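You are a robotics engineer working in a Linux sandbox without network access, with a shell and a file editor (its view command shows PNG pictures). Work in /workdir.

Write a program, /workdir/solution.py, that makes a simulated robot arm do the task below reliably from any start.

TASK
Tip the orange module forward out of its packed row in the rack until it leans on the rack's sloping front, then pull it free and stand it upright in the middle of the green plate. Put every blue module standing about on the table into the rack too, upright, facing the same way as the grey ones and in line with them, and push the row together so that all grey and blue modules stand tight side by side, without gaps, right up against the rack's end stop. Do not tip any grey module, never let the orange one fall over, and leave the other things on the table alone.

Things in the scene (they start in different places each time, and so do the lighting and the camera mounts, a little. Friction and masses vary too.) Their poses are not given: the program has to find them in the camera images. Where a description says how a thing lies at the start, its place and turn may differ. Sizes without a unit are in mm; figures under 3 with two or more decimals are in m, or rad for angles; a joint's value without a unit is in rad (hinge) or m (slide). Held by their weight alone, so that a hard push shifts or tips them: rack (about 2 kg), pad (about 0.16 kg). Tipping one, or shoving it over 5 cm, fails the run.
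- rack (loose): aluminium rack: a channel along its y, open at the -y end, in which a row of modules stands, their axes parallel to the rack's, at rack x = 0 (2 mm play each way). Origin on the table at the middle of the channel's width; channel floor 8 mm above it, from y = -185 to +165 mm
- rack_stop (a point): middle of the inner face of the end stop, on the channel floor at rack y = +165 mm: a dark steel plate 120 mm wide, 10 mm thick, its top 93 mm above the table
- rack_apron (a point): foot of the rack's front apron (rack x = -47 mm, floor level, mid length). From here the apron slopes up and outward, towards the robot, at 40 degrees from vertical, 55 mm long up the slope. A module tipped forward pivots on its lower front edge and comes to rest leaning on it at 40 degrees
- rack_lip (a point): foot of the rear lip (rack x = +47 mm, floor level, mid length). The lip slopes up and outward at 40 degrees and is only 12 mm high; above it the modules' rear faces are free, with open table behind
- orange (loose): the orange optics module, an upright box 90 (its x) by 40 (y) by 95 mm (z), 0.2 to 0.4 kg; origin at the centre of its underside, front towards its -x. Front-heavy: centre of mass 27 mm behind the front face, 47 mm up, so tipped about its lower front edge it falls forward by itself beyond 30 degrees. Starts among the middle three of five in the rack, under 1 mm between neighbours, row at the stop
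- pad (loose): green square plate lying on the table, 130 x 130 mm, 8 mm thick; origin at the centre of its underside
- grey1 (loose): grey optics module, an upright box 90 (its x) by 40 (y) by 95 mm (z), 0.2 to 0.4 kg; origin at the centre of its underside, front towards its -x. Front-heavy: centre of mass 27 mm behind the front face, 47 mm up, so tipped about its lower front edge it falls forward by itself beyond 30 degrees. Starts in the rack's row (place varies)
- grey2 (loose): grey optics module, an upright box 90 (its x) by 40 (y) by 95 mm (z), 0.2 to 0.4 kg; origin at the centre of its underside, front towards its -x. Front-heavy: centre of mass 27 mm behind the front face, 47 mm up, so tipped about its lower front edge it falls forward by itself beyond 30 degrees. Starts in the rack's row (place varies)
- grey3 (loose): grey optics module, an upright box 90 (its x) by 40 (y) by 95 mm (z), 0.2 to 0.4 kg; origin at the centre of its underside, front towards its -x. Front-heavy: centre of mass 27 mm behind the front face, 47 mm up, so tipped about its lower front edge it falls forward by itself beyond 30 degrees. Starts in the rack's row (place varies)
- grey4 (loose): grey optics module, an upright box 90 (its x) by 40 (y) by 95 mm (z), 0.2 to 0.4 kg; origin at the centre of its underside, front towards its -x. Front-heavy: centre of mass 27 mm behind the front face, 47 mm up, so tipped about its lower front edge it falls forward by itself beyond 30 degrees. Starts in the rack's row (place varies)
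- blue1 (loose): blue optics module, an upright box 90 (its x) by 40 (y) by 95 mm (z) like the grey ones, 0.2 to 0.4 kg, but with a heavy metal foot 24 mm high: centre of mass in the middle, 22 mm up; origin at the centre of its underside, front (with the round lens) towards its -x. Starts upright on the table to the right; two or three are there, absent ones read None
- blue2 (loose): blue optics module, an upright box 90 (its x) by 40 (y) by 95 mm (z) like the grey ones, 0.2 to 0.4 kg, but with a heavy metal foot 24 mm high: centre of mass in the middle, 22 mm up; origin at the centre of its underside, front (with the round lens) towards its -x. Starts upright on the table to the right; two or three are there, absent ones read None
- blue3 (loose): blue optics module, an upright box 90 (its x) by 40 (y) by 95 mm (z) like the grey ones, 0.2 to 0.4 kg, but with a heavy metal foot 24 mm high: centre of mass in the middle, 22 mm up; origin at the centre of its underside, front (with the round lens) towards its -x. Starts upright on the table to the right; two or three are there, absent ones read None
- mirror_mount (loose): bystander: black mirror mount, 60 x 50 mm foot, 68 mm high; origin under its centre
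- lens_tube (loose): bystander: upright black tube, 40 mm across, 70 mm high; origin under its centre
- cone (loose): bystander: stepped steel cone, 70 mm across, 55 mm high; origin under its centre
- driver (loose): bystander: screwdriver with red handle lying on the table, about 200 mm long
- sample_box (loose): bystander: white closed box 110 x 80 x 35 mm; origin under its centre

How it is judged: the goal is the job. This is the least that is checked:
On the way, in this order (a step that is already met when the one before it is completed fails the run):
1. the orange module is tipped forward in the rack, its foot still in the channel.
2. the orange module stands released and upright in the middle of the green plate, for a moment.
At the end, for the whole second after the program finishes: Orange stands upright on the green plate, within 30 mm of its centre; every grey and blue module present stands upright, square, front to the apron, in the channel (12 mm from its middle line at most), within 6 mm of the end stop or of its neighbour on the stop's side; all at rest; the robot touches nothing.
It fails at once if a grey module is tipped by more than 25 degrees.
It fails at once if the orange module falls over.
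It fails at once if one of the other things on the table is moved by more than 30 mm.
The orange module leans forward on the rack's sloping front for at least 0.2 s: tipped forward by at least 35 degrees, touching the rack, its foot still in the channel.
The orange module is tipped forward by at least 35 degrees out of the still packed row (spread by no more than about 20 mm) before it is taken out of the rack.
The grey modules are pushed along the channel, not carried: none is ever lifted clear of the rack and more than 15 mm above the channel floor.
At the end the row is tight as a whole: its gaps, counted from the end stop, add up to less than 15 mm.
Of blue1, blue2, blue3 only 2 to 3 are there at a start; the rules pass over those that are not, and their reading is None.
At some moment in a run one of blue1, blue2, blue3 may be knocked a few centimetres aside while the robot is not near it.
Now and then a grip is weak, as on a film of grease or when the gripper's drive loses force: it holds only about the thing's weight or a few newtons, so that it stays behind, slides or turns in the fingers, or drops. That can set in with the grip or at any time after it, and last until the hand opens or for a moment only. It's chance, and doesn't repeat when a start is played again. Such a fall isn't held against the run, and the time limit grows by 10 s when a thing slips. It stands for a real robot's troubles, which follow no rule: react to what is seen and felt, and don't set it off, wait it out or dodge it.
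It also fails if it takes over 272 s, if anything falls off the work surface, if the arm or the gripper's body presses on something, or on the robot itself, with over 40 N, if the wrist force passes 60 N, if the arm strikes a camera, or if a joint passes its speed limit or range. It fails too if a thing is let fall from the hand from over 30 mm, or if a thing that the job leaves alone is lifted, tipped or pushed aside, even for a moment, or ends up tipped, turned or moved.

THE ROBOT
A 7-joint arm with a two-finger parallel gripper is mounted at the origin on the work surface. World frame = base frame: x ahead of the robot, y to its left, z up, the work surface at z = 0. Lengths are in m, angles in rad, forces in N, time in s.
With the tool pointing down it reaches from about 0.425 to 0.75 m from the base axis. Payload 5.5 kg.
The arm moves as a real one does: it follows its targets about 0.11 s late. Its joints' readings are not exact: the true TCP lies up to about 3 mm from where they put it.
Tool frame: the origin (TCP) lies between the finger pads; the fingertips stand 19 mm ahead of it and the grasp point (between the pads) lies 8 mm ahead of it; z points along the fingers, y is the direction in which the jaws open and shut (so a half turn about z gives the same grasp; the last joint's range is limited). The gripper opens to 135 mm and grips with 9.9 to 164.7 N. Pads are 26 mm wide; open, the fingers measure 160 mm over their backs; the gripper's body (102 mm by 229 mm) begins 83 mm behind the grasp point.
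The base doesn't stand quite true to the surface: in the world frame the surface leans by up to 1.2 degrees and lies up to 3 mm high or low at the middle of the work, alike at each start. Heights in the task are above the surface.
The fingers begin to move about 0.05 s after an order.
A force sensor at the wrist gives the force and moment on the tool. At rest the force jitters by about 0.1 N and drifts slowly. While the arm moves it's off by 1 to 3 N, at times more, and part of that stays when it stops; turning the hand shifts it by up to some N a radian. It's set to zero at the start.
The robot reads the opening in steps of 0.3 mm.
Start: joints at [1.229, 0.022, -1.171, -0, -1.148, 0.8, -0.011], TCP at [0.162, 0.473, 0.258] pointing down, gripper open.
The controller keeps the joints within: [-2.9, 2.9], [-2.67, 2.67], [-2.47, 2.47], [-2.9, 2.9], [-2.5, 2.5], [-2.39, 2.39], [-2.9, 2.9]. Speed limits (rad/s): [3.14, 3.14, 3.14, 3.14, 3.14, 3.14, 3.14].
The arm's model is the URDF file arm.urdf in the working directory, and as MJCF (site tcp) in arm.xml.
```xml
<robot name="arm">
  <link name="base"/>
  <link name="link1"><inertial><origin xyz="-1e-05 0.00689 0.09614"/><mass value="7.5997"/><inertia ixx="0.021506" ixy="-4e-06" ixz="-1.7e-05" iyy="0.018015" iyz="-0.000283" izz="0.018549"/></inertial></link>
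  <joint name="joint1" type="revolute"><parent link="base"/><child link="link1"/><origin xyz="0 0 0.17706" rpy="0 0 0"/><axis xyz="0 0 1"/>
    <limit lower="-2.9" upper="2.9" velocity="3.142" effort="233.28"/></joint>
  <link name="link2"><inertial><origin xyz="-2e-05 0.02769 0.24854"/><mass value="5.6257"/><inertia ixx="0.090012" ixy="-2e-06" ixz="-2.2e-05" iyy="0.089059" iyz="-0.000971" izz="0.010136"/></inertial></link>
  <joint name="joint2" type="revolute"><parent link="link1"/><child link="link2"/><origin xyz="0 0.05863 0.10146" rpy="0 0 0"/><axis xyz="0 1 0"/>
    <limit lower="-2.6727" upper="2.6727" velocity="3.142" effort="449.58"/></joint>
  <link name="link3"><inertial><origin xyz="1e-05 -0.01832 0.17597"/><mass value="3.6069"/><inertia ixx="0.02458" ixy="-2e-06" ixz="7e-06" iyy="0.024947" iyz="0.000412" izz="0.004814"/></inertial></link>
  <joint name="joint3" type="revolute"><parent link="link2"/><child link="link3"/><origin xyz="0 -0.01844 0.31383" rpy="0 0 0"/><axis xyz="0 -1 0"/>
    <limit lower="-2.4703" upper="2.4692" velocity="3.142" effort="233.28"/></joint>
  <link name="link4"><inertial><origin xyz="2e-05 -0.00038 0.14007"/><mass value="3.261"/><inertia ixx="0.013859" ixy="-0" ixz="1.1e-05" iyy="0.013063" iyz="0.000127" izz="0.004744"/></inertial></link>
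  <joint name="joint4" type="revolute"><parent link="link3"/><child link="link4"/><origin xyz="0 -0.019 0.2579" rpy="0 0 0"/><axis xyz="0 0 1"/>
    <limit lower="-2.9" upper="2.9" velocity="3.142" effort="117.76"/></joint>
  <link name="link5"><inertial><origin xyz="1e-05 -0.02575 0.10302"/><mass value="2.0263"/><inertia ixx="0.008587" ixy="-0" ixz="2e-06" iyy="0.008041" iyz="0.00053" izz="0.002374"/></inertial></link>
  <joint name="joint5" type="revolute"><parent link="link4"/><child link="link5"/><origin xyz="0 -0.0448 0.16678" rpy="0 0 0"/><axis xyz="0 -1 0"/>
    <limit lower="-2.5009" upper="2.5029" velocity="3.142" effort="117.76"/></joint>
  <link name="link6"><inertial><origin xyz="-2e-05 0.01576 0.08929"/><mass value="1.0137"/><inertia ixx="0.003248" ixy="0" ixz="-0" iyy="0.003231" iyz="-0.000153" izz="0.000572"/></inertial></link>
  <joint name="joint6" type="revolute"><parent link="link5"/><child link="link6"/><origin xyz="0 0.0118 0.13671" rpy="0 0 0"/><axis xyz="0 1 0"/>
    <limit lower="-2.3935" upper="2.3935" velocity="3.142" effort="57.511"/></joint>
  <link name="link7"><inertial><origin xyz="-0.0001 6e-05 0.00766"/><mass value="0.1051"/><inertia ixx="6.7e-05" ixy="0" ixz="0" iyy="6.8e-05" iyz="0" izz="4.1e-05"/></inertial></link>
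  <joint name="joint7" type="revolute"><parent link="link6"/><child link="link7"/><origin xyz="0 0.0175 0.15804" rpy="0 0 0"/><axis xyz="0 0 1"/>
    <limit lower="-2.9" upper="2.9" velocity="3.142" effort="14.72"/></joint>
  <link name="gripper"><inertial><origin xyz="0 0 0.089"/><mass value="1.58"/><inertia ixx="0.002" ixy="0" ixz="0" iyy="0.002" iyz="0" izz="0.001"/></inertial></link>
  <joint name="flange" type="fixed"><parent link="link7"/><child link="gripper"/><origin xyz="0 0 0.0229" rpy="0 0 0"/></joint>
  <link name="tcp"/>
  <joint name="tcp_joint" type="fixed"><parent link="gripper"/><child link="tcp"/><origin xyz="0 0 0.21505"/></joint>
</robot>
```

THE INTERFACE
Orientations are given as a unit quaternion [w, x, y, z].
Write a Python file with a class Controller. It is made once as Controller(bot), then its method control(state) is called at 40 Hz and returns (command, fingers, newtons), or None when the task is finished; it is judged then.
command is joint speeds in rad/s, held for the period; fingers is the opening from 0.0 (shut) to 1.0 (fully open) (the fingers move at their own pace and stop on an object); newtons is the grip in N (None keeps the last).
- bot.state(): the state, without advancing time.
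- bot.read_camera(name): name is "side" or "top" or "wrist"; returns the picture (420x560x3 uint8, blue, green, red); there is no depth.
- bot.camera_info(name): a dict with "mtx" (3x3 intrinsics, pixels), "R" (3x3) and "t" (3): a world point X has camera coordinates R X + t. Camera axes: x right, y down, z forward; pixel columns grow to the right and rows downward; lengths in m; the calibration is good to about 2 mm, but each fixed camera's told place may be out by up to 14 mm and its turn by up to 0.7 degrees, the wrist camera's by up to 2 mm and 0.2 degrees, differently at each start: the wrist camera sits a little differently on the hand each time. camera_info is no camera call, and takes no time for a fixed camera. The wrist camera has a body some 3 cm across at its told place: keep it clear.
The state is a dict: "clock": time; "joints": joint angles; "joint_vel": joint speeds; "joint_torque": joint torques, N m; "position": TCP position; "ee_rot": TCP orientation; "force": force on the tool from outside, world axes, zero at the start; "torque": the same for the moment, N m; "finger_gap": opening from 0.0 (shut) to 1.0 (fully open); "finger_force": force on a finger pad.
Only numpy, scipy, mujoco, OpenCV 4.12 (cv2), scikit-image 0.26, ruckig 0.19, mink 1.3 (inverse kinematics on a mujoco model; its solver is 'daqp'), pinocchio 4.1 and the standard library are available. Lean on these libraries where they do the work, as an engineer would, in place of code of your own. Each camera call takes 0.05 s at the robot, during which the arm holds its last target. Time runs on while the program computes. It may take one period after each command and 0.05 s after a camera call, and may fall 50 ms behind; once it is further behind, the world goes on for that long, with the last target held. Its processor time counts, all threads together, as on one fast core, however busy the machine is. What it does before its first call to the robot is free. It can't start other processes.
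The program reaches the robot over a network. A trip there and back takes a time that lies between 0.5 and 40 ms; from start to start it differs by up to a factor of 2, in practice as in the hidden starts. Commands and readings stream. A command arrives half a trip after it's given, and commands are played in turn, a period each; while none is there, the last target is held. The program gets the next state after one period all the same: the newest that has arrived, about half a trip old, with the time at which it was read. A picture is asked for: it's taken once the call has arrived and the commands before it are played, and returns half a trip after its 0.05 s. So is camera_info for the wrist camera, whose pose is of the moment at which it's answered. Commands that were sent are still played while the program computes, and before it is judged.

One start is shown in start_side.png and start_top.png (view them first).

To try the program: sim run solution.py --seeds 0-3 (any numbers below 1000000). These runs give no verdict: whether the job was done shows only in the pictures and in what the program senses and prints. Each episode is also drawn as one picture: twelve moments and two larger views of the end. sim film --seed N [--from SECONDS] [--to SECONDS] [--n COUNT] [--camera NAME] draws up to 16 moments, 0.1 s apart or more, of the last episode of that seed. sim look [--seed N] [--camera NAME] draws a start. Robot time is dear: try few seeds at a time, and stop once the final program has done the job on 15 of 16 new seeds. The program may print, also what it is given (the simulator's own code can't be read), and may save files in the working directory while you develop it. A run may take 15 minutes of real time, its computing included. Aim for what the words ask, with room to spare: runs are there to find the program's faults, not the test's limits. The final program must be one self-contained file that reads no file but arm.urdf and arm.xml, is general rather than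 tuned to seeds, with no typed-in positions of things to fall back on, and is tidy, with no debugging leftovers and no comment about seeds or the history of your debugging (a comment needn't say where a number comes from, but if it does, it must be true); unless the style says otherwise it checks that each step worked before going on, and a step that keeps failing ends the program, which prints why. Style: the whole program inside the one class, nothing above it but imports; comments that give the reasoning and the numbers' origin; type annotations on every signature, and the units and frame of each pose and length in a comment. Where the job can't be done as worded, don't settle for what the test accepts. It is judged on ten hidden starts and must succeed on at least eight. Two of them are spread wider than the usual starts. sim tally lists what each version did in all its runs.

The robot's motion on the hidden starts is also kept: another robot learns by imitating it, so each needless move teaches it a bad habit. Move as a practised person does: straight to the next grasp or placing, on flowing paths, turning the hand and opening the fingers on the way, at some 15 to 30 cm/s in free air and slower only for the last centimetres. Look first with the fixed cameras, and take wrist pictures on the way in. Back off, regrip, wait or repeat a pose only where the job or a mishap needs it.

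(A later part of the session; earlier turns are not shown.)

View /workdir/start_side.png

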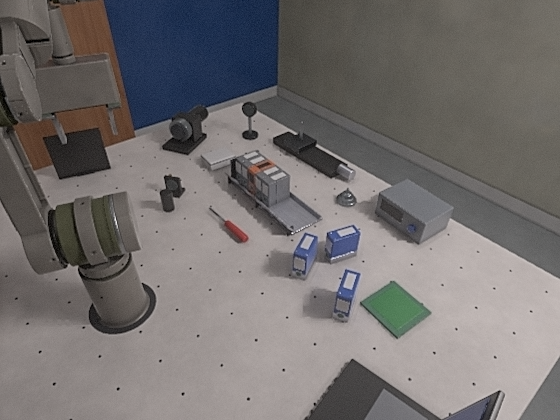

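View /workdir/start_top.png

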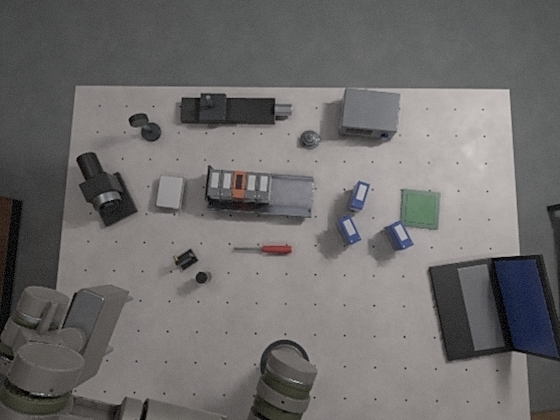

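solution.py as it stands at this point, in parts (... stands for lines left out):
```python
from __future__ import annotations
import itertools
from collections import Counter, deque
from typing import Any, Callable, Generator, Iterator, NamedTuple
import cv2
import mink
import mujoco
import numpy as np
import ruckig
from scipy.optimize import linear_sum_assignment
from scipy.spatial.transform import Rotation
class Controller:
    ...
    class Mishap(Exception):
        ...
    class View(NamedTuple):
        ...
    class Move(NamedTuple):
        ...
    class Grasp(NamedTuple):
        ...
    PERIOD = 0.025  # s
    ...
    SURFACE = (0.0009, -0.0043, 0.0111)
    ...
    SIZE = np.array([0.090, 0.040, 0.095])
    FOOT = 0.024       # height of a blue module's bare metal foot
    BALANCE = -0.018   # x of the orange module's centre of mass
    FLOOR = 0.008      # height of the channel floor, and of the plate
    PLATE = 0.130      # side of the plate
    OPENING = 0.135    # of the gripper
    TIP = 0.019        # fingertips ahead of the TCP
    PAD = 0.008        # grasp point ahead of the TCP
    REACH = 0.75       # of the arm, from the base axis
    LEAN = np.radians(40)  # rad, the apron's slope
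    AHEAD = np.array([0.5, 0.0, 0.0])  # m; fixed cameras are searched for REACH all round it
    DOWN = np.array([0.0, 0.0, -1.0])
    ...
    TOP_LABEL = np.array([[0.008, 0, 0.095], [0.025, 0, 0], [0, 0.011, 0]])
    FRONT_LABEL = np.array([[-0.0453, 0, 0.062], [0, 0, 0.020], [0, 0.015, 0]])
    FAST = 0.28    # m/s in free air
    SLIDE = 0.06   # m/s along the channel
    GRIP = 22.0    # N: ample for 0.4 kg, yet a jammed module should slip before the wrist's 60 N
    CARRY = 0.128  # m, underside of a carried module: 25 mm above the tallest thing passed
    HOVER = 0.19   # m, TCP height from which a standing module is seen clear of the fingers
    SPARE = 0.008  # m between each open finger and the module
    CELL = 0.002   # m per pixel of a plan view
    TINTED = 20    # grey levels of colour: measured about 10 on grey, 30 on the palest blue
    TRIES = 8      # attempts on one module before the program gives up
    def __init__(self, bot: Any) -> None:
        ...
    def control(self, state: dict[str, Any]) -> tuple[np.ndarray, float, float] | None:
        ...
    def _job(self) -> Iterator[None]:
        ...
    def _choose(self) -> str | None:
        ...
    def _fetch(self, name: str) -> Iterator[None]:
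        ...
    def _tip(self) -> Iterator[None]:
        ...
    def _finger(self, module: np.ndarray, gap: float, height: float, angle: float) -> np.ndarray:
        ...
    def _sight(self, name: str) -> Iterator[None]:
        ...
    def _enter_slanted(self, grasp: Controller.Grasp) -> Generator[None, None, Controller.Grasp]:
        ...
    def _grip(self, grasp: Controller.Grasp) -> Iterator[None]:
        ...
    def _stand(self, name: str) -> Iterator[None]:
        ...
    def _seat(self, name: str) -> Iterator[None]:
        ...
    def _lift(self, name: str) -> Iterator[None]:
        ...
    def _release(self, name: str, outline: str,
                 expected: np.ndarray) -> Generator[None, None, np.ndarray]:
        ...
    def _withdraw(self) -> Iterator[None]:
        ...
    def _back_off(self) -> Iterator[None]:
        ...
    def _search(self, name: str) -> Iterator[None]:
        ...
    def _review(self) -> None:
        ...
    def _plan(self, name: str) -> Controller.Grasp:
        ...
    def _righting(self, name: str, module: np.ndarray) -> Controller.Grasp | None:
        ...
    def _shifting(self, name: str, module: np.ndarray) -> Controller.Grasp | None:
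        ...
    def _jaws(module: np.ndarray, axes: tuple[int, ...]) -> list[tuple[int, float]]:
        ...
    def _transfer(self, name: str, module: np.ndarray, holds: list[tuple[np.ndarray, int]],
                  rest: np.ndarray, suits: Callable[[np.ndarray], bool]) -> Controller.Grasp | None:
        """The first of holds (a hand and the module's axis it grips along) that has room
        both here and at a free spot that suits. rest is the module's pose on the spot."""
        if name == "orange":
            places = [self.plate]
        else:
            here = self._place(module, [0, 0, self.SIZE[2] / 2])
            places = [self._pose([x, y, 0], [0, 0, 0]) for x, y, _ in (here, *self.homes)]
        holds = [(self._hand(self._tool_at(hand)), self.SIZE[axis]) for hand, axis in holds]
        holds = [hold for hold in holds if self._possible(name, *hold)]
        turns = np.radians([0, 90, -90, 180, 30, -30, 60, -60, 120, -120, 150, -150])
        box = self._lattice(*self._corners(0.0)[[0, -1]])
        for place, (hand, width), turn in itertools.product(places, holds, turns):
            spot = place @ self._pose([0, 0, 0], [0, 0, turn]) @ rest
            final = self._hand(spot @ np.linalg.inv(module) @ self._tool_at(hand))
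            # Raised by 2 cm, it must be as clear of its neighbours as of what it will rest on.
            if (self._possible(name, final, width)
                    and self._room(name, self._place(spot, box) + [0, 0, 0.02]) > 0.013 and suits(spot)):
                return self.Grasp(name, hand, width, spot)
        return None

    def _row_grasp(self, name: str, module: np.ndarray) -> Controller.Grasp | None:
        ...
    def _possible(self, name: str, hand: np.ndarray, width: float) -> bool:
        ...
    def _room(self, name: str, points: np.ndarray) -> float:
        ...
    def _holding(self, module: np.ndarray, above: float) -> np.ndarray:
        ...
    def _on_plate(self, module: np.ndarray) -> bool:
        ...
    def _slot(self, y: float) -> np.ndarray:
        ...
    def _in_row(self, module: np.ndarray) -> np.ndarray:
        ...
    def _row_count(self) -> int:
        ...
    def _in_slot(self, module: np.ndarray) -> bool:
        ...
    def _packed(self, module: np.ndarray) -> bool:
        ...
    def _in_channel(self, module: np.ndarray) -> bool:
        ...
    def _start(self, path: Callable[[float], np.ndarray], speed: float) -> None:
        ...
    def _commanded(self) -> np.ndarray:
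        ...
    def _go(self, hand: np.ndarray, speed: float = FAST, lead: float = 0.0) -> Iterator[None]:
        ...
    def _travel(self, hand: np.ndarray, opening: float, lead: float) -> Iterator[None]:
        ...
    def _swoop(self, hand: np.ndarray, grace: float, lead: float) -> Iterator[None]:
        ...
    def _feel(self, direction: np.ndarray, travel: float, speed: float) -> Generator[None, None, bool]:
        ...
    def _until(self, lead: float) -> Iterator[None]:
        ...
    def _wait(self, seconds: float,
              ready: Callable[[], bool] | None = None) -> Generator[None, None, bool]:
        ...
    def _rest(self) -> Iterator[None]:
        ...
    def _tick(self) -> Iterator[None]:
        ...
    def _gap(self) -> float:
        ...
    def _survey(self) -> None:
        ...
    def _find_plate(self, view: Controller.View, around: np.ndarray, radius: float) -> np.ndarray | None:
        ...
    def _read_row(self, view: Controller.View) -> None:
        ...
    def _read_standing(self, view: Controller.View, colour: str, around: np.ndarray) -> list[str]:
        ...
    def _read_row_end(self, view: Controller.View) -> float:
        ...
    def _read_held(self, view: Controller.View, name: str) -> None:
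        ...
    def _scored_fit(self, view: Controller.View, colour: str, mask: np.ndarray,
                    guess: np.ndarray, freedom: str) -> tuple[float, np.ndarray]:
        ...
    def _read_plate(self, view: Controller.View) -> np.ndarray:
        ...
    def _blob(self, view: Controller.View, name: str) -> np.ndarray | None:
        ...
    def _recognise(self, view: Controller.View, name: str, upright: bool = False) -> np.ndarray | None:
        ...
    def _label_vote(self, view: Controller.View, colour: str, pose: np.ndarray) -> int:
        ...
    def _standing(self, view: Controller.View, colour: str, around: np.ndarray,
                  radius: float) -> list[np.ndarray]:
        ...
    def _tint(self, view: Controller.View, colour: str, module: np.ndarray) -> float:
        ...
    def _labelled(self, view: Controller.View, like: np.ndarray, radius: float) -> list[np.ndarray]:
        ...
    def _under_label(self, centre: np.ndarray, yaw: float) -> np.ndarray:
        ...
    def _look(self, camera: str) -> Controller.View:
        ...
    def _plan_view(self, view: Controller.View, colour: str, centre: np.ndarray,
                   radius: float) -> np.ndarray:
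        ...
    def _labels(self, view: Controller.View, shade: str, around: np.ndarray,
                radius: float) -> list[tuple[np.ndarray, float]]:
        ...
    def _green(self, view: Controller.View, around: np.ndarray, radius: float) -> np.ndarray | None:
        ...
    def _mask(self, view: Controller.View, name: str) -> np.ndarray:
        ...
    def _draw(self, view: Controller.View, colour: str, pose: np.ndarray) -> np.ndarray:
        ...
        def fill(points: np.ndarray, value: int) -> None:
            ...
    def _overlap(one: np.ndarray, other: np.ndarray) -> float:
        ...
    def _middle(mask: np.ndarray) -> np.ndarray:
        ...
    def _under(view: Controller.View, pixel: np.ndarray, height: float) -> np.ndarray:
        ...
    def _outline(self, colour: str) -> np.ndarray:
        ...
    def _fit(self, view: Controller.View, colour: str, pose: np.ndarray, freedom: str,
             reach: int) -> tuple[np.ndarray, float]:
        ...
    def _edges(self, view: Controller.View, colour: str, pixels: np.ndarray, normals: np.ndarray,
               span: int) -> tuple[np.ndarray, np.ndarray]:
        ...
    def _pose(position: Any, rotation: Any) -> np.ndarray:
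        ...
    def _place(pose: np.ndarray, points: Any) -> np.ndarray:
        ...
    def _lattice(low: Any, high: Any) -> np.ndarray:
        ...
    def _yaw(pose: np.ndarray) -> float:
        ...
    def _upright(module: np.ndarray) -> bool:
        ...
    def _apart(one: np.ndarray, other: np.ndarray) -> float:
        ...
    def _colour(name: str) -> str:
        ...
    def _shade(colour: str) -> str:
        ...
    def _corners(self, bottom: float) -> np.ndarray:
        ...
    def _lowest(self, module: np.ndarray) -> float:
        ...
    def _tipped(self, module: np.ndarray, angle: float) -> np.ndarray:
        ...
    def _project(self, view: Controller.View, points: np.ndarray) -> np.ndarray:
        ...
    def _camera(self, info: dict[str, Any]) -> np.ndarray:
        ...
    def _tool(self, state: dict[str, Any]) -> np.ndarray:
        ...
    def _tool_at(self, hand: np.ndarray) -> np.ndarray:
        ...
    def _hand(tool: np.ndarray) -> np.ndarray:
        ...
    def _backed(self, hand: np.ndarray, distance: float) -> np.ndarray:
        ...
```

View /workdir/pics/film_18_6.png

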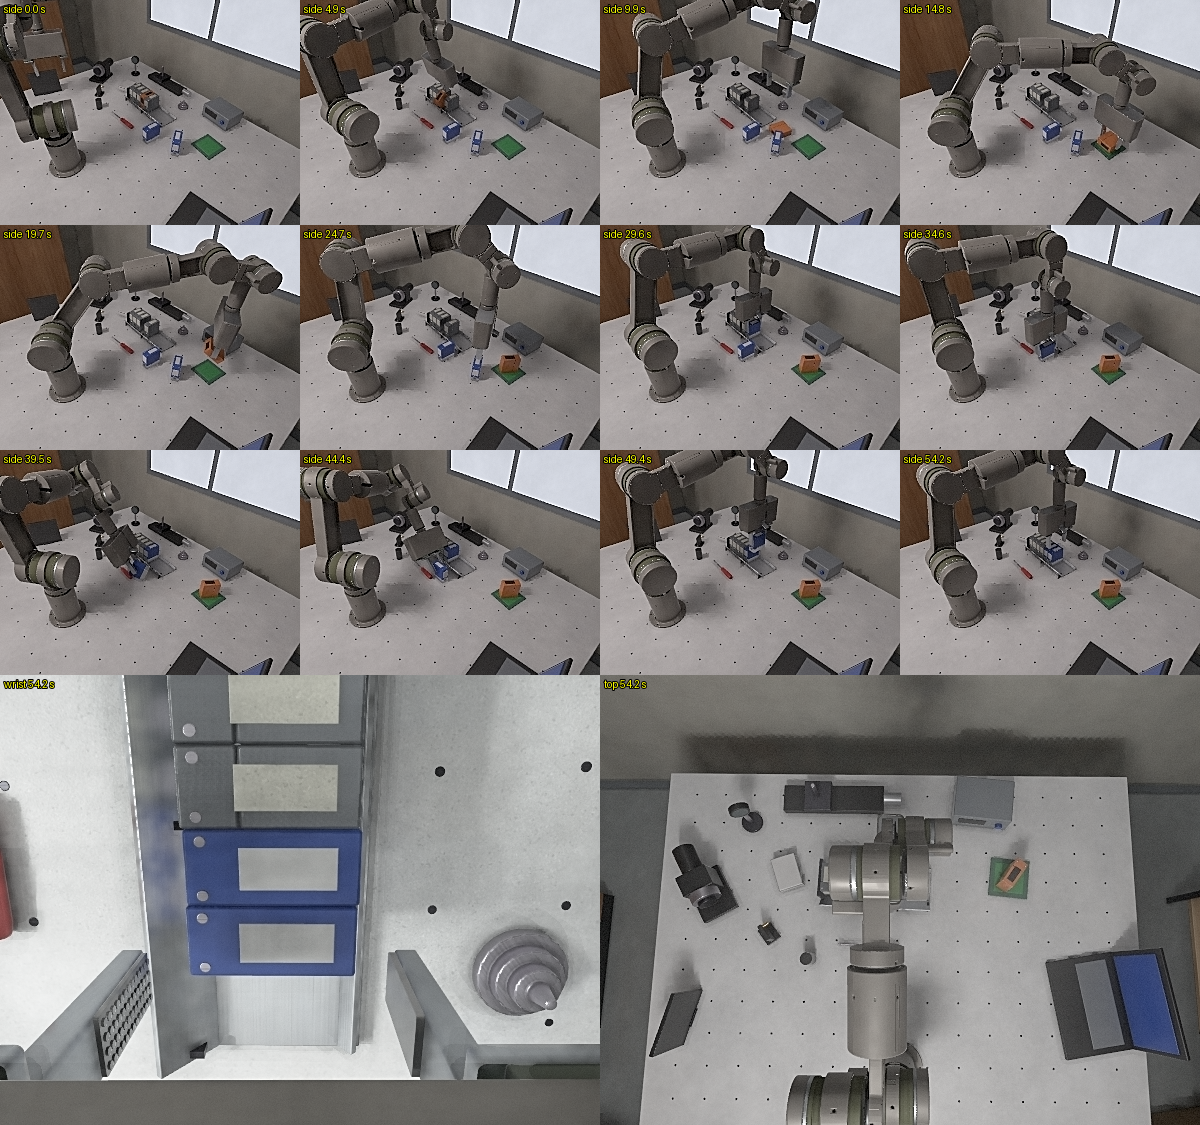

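```bash
cd /workdir && sim film --seed 6 --from 34.5 --to 46 --n 16 --camera side; python dev/show.py -5 | head -70
```

```text
picture: /workdir/pics/part_1_6.png
0.01 _fetch/_tip/_travel [161.2 475.4 251.5  71.1  -0.6] [ 0.  -0.   0.1] cpu 173
2.56 _fetch/_tip/_swoop/_go [643.7  99.2 220.5  -0.6  -0. ] [ 1.6 -1.7  0.7] cpu 88
3.38 _fetch/_tip/_go [655.7  98.6 107.3  -2.1   0. ] [-0.3 -0.2 -0.2] cpu 0
3.55 _fetch/_tip [651.2  98.8 100.3  -2.1   0. ] [ 0.6 -1.7 -1.9] cpu 4
4.72 _fetch/_tip/_go [578.8 101.4 148.4  -2.1  17.7] [ 0.2 -0.2  0.5] cpu 0
5.08 _fetch/_enter_slanted/_go [554.7 102.3 168.9  -2.1  19.5] [ 1.1 -1.1 -0.5] cpu 15
6.65 _fetch/_grip [511.3 102.2  84.7  -2.1  40. ] [-0.1 -0.7 -0.7] cpu 2
6.80 _fetch/_grip/_wait [511.3 102.2  84.7  -2.1  40. ] [ 0.4 -0.4  0.6] cpu 2
7.05 _stand/_lift/_go [511.3 102.2  84.7  -2.1  40. ] [ 0.3 -0.4  1.3] cpu 0
7.72 _stand/_go [473.7 103.5 158.7  -2.1  40. ] [ 0.1 -0.9 -2.3] cpu 2
8.93 _fetch/_search/_travel [ 540.2 -152.1  204.9   -3.6   16.7] [-0.7 -0.2  0.6] cpu 4
9.75 _fetch/_enter_slanted/_travel [ 608.  -122.5  240.    -3.6    0. ] [ 0.6 -0.9 -2. ] cpu 511
10.55 _fetch/_enter_slanted/_go [ 580.  -191.4  194.6  -13.     0. ] [ 0.8 -0.1 -0.3] cpu 0
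12.18 _fetch/_grip [ 577.7 -199.3   35.2  -14.     0. ] [ 0.7 -0.8 -0.3] cpu 0
12.25 _fetch/_grip/_wait [ 577.7 -199.3   35.2  -14.     0. ] [ 0.3 -1.5 -0.2] cpu 2
12.50 _stand/_lift/_go [ 577.7 -199.3   35.3  -14.     0. ] [ 0.9  0.6 11. ] cpu 3
12.97 _stand/_go [ 577.7 -199.3  102.4  -14.     0. ] [ 0.2 -1.3 -4.3] cpu 1
13.82 _stand/_swoop/_go [ 612.1 -356.2  162.7   -5.9    0.3] [ 1.7 -2.5 -2.2] cpu 31
14.77 _stand/_feel [ 613.7 -371.    46.5   -5.3    0.3] [-0.4 -0.4 -5. ] cpu 0
15.39 _stand/_release/_wait [ 613.7 -371.    42.3   -5.3    0.3] [0.9 1.1 4.7] cpu 0
15.54 _stand/_withdraw/_go [ 613.7 -371.    42.3   -5.3    0.3] [-0.5 -0.6  0. ] cpu 37
16.14 _fetch/_enter_slanted/_go [ 613.7 -371.   120.2   -5.3    0.3] [-0.9 -0.9  0.2] cpu 19
17.81 _fetch/_grip [ 601.1 -370.6   41.6   -5.4   31.5] [ 0.7 -0.7 -0.3] cpu 0
17.88 _fetch/_grip/_wait [ 601.1 -370.6   41.6   -5.4   31.5] [ 0.9 -0.4  0.4] cpu 2
18.13 _stand/_lift/_go [ 601.1 -370.6   41.6   -5.4   31.5] [-0.8 -0.2  1. ] cpu 2
18.58 _stand/_go [ 601.1 -370.6  101.3   -5.4   31.5] [ 1.1  0.8 -3.6] cpu 2
20.76 _stand/_swoop/_go [ 607.8 -379.9  189.2 -121.4  -55.8] [-1.3 -2.1 -2.2] cpu 26
21.71 _stand/_feel [ 606.9 -380.7   74.1 -125.2  -59.2] [-1.5  0.5 -4.8] cpu 2
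22.23 _stand/_release/_wait [ 606.9 -380.7   70.  -125.2  -59.2] [ 1.2 -2.2 10.5] cpu 0
22.38 _stand/_withdraw/_go [ 606.9 -380.7   70.  -125.2  -59.2] [-0.6 -0.4 -0.6] cpu 26
23.23 _fetch/_sight/_travel [ 577.2 -422.8  128.2 -125.2  -59.2] [ 0.2 -0.5 -1.1] cpu 9
24.35 _fetch/_swoop/_go [ 473.6 -283.7  188.1  -59.7   -3.6] [ 0.1 -0.1  1.1] cpu 55
25.43 _fetch/_grip [ 467.1 -275.4   70.8  -55.8    0. ] [ 0.6 -0.3  0.3] cpu 0
25.62 _fetch/_grip/_wait [ 467.1 -275.4   70.8  -55.8    0. ] [-0.4 -1.  -0.4] cpu 0
25.88 _seat/_lift/_go [ 467.1 -275.4   70.8  -55.8    0. ] [-0.4 -1.2 -2.5] cpu 0
26.35 _seat/_go [ 467.1 -275.4  137.8  -55.8    0. ] [-0.4 -0.6 -7.7] cpu 2
27.68 _seat/_swoop/_go [581.1  -4.3 198.2 -90.5  -0. ] [ 1.9 -0.1 -4.1] cpu 43
28.62 _seat/_go [585.4   4.1  82.  -92.1  -0. ] [ 0.1 -1.3 -6.2] cpu 37
29.72 _seat/_feel [586.7  56.   80.7 -92.1  -0. ] [-1.1 -1.3 -4.3] cpu 0
31.39 _seat/_release/_wait [586.9  61.5  78.9 -92.1  -0. ] [-4.3 -6.5  5.3] cpu 0
31.54 _seat/_withdraw/_go [586.9  61.5  78.9 -92.1  -0. ] [-1.8 -1.1 -0.1] cpu 24
32.01 _fetch/_sight/_travel [586.8  61.5 122.8 -92.1  -0. ] [-1.7 -0.  -0.9] cpu 8
33.16 _fetch/_swoop/_go [ 426.2 -122.8  188.3  -92.6   -0. ] [-1.9 -1.6  1.3] cpu 49
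34.51 _fetch/_grip [429.7 -76.   72.  -93.6   0. ] [-0.5 -1.4 -1.1] cpu 2
34.68 _fetch/_grip/_wait [429.7 -76.   72.  -93.6   0. ] [-0.3 -0.2 -0.3] cpu 0
34.93 _seat/_lift/_go [429.7 -76.   72.  -93.6   0. ] [-0.5 -0.9 -4.3] cpu 2
35.41 _seat/_go [429.7 -76.  138.8 -93.6   0. ] [ 0.5 -0.9 -5.5] cpu 2
36.11 _back_off/_wait [538.9 -16.6 197.1 -92.5   0. ] [-2.6 -0.9  1.8] cpu 2
36.31 _fetch/_search/_travel [538.9 -16.6 197.1 -92.5   0. ] [ 0.3 -0.9  1.8] cpu 2
37.08 _fetch/_enter_slanted/_travel [508.8 -63.1 240.  -92.5   0. ] [-1.3 -1.8  1.6] cpu 439
38.08 _fetch/_enter_slanted/_go [403.3  11.6 192.3 -60.4  30.1] [-3.   0.3  0.4] cpu 0
39.57 _fetch/_grip [412.6 -11.1  73.4 -58.8  31.6] [ 0.  -1.4 -0.6] cpu 2
39.77 _fetch/_grip/_wait [412.6 -11.1  73.4 -58.8  31.6] [-0.1 -0.8  0.1] cpu 1
40.02 _stand/_lift/_go [412.6 -11.1  73.4 -58.8  31.6] [-0.1 -0.8 -0.3] cpu 3
40.52 _stand/_go [412.6 -11.1 147.1 -58.8  31.6] [ 1.2 -1.6 -4.5] cpu 1
42.47 _stand/_swoop/_go [420.8 -13.  194.1  84.9 -36.6] [ 0.2 -0.5 -4.7] cpu 25
43.49 _stand/_feel [422.5 -15.5  67.9  90.  -41.7] [ 0.1 -0.7 -4.8] cpu 2
43.89 _stand/_release/_wait [422.5 -15.5  66.7  90.  -41.7] [ 1.  -0.3  1.4] cpu 0
44.04 _stand/_withdraw/_go [422.5 -15.5  66.7  90.  -41.7] [-0.1 -0.8 -0.3] cpu 32
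44.83 _fetch/_sight/_travel [422.5  24.4 130.2  90.  -41.7] [ 0.3 -0.1 -1.4] cpu 2
46.06 _fetch/_swoop/_go [422.2 -25.  188.6   3.7  -1.9] [-0.7  0.1 -0.6] cpu 42
47.11 _fetch/_grip [424.7 -26.5  72.8  -0.3   0. ] [ 0.6 -0.8 -1.1] cpu 0
47.31 _fetch/_grip/_wait [424.7 -26.5  72.8  -0.3   0. ] [ 0.4 -0.7 -0.3] cpu 2
47.56 _seat/_lift/_go [424.7 -26.4  73.1  -0.3   0. ] [ 1.1  3.2 14.6] cpu 0
48.03 _seat/_go [424.7 -26.4 139.7  -0.3   0. ] [ 0.5 -0.7 -4.9] cpu 2
49.16 _seat/_swoop/_go [575.5   6.6 197.1 -86.3  -0. ] [ 0.1  0.2 -4. ] cpu 50
50.10 _seat/_go [587.    9.9  82.4 -92.1  -0.6] [-0.8 -0.4 -5.5] cpu 39
50.50 _seat/_feel [587.2  19.9  83.  -92.1  -0.6] [ 0.  -0.6 -4. ] cpu 2
51.50 _seat/_release/_wait [587.2  22.   82.2 -92.1  -0.6] [-2.8 -5.5 -0.2] cpu 0
51.65 _seat/_withdraw/_go [587.2  22.   82.2 -92.1  -0.6] [-0.4 -0.8  0.1] cpu 24
```

View /workdir/pics/part_1_6.png

View /workdir/dev/b.png

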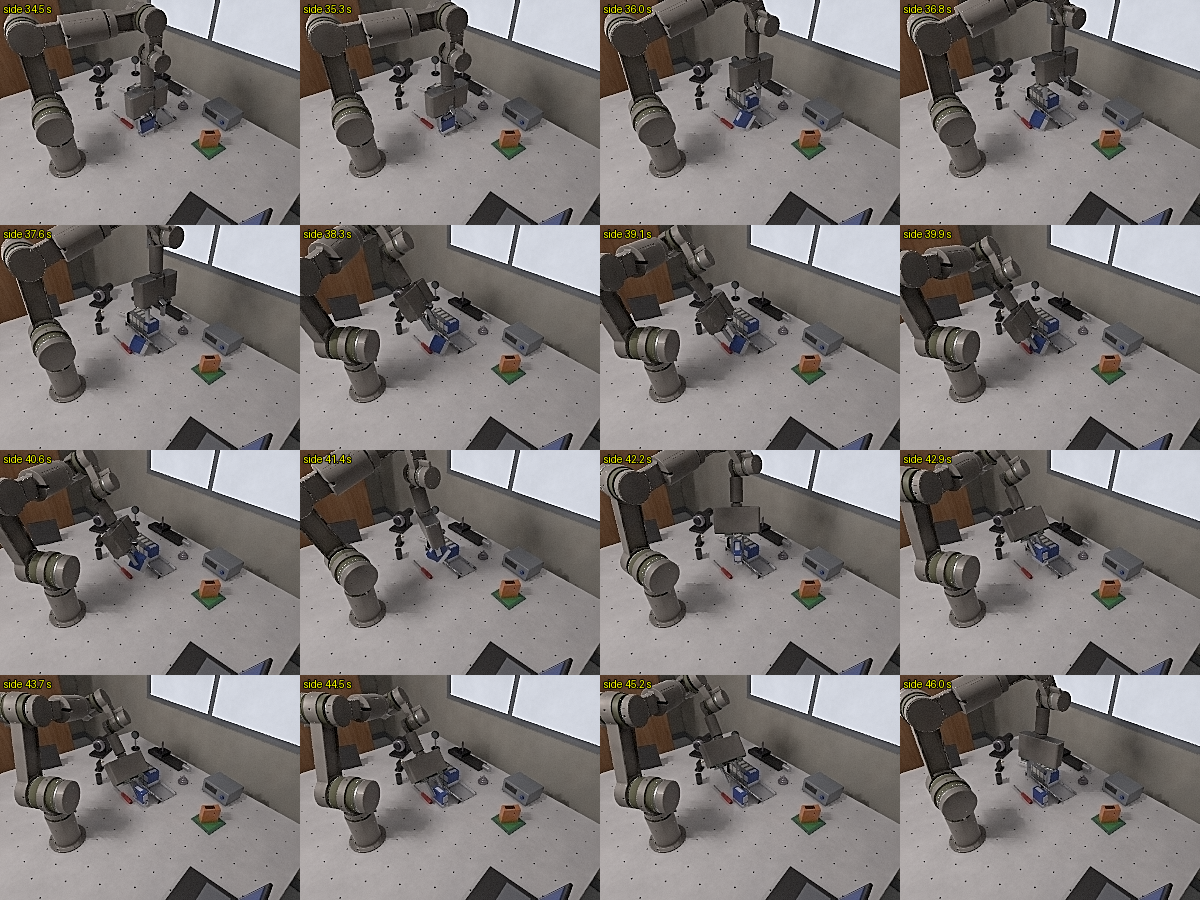

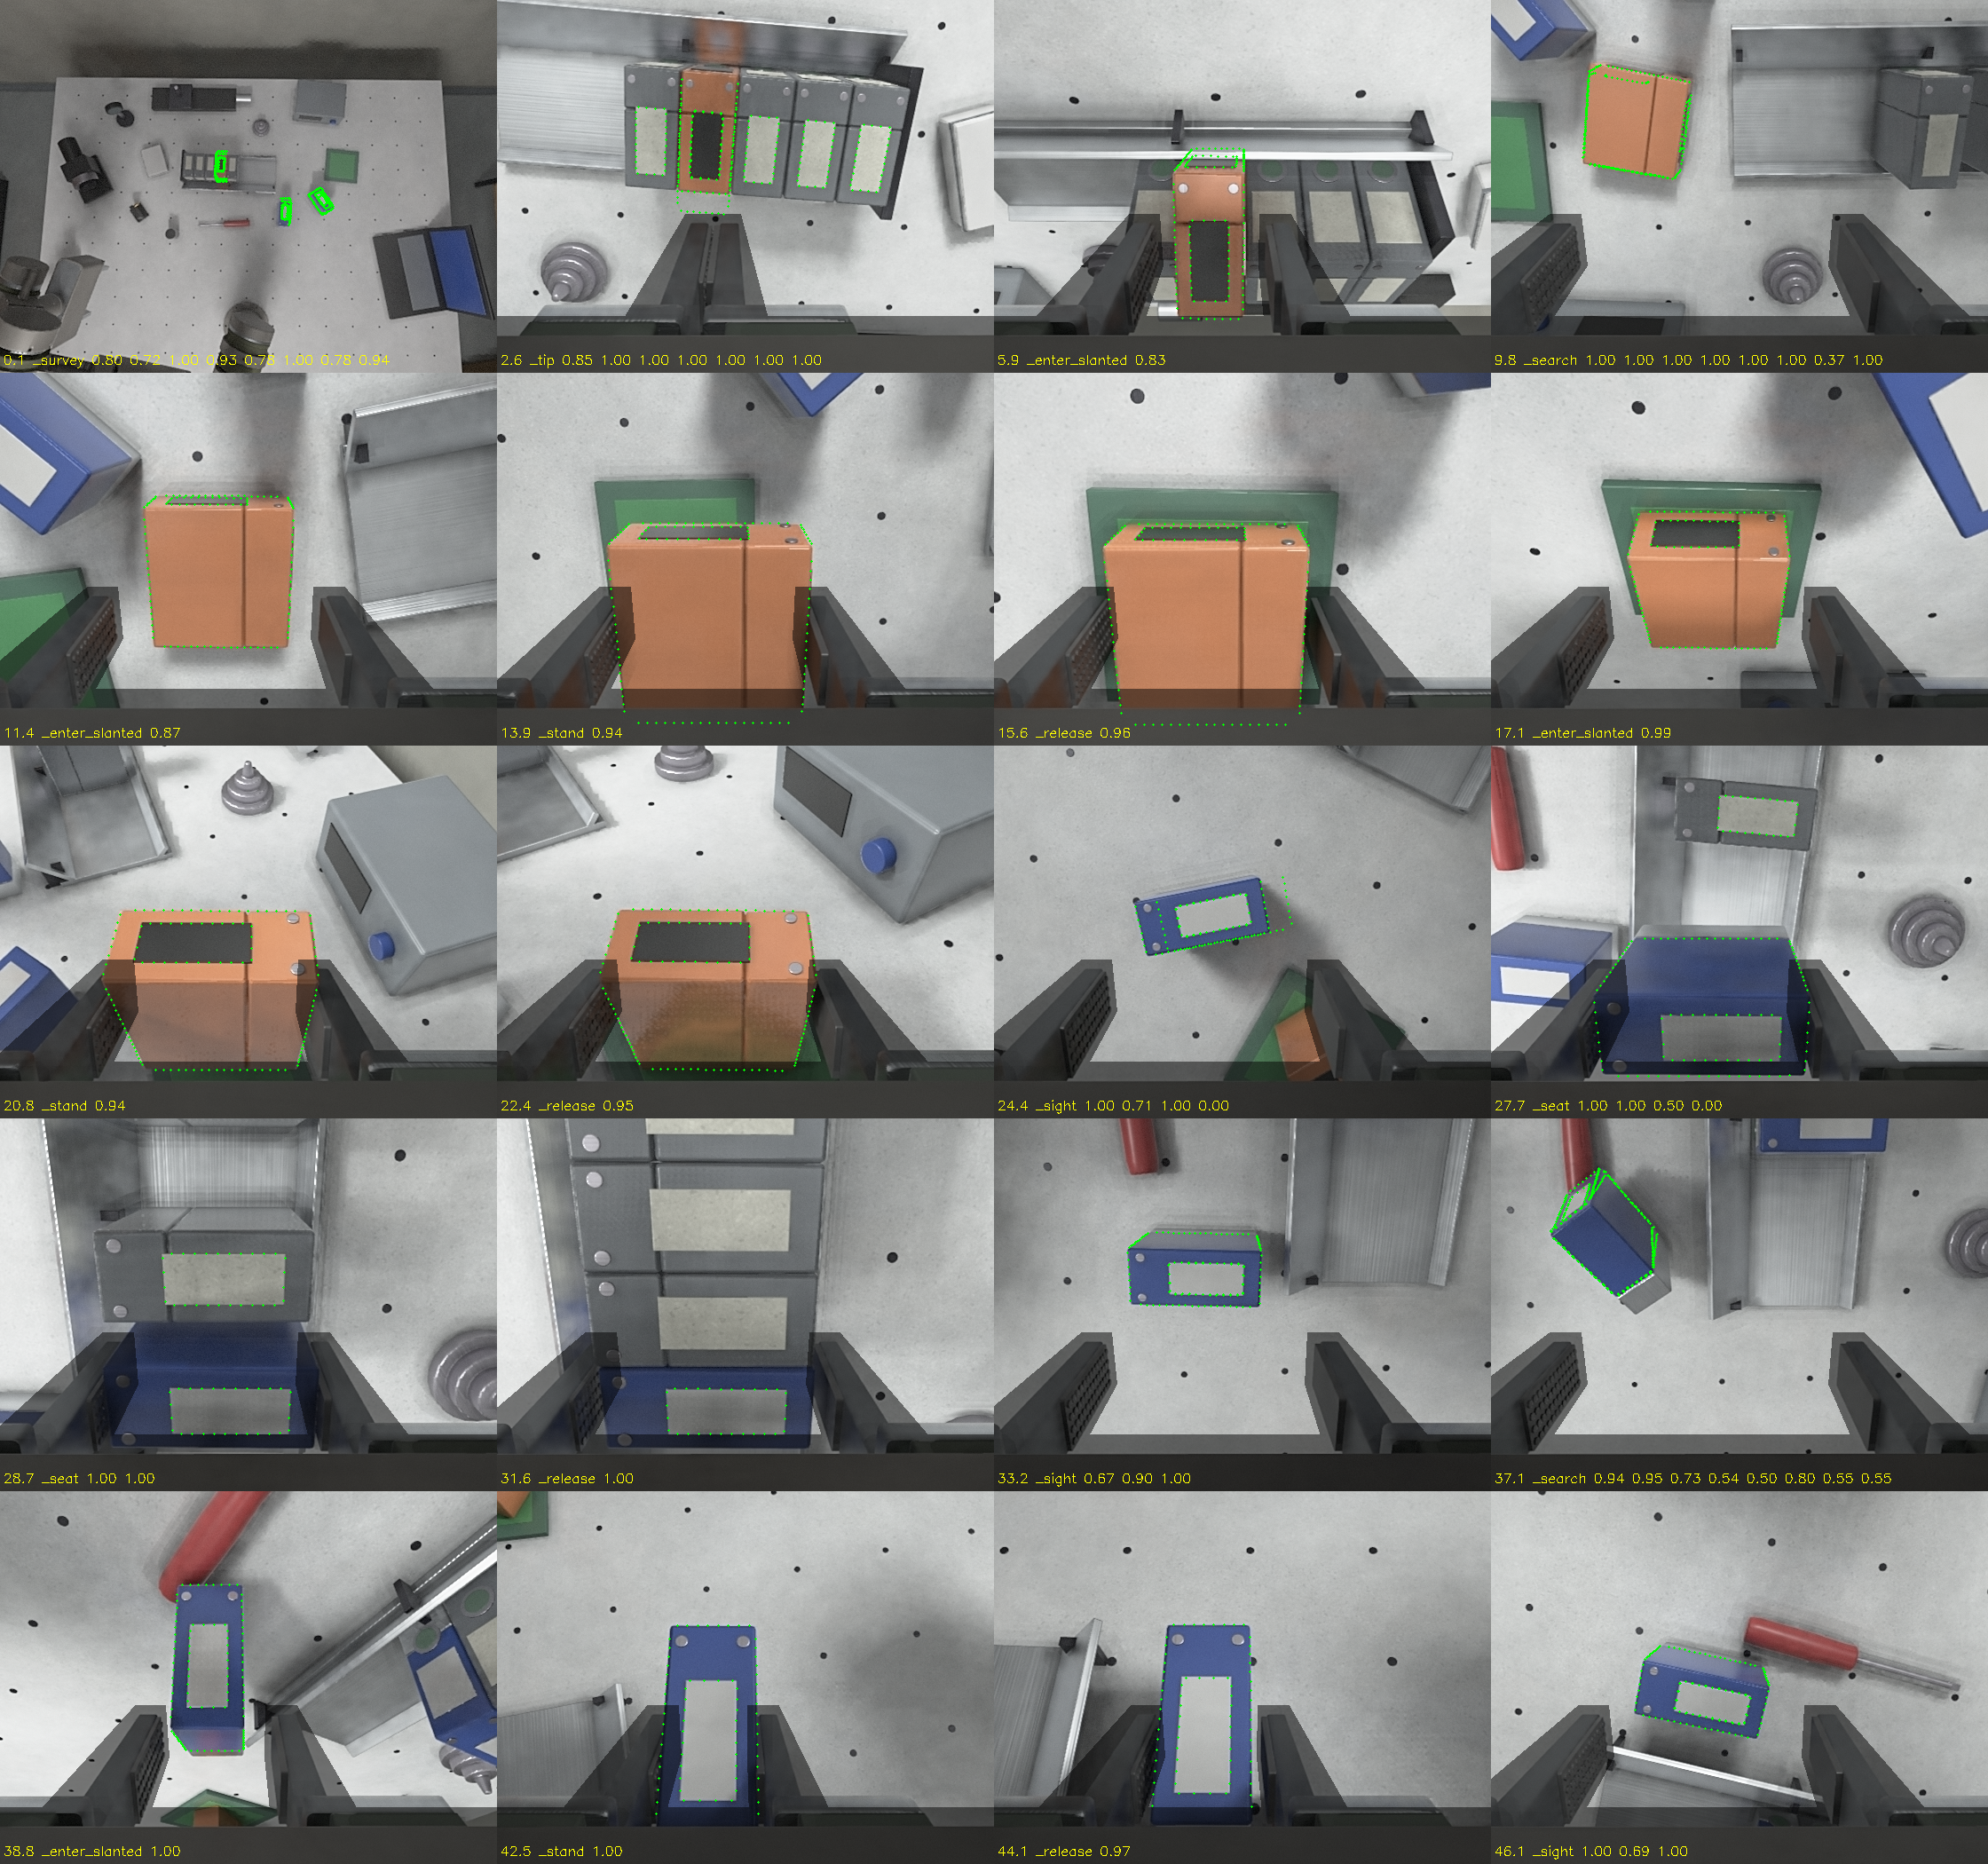

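```bash
cd /workdir && python - <<'E'
s=open('solution.py').read()
old="""            places = [self._pose([x, y, 0], [0, 0, 0]) for x, y, _ in (here, *self.homes)]
"""
new="""            # Where it has fallen comes last, as a bystander may be right beside it.
            homes = sorted(self.homes, key=lambda home: np.linalg.norm(home - here))
            places = [self._pose([x, y, 0], [0, 0, 0]) for x, y, _ in (*homes, here)]
"""
assert s.count(old)==1
open('solution.py','w').write(s.replace(old,new))
E
sim run solution.py --seeds 300-303
```

```text
seed 300: ran (38.53 s, 0.05 s of it while the program computed)
  peaks (forces smoothed over 0.04 s; joint_speed as a share of its limit): {'wrist_N': 11.32, 'joint_speed': 0.59}
  printed:
    orange leans by 42 degrees
    orange stands 0 mm off the plate's centre
    blue2 is against the row, 1.2 mm from where that was expected
    blue3 is against the row, 0.7 mm from where that was expected
    blue1 is against the row, 0.3 mm from where that was expected
    Done: the orange module is on the plate and the row is tight.
seed 301: ran (43.13 s, 0.33 s of it while the program computed)
  peaks (forces smoothed over 0.04 s; joint_speed as a share of its limit): {'wrist_N': 8.31, 'joint_speed': 0.65}
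  printed:
    orange leans by 43 degrees
    orange stands 0 mm off the plate's centre
    blue1 is against the row, 0.7 mm from where that was expected
    blue2 is against the row, 0.9 mm from where that was expected
    orange is not seen where it belongs
    blue2 is not seen where it belongs
    34.9 s, blue2: it does not lean or lie as expected
    35.9 s, blue2: it is not standing where it was last seen
    blue2 is against the row, 0.3 mm from where that was expected
    Done: the orange module is on the plate and the row is tight.
seed 302: ran (40.65 s)
  peaks (forces smoothed over 0.04 s; joint_speed as a share of its limit): {'wrist_N': 9.49, 'joint_speed': 0.58}
  printed:
    orange leans by 43 degrees
    orange stands 1 mm off the plate's centre
    blue3 is against the row, 0.9 mm from where that was expected
    blue2 is against the row, 1.0 mm from where that was expected
    blue1 is against the row, 0.5 mm from where that was expected
    Done: the orange module is on the plate and the row is tight.
seed 303: ran (35.51 s, 0.16 s of it while the program computed)
  peaks (forces smoothed over 0.04 s; joint_speed as a share of its limit): {'wrist_N': 15.18, 'joint_speed': 0.71}
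  printed:
    orange leans by 43 degrees
    orange stands 0 mm off the plate's centre
    blue2 has slipped by 8 mm in the fingers
    blue2 is against the row, 1.6 mm from where that was expected
    25.8 s, blue1: it slipped out of the fingers
    blue1 is against the row, 1.8 mm from where that was expected
    Done: the orange module is on the plate and the row is tight.
seed 300 drawn, picture: /workdir/pics/film_26_300.png
seed 301 drawn, picture: /workdir/pics/film_26_301.png
seed 302 drawn, picture: /workdir/pics/film_26_302.png
seed 303 drawn, picture: /workdir/pics/film_26_303.png
4 run
```

View /workdir/pics/film_26_301.png

View /workdir/pics/film_26_303.png

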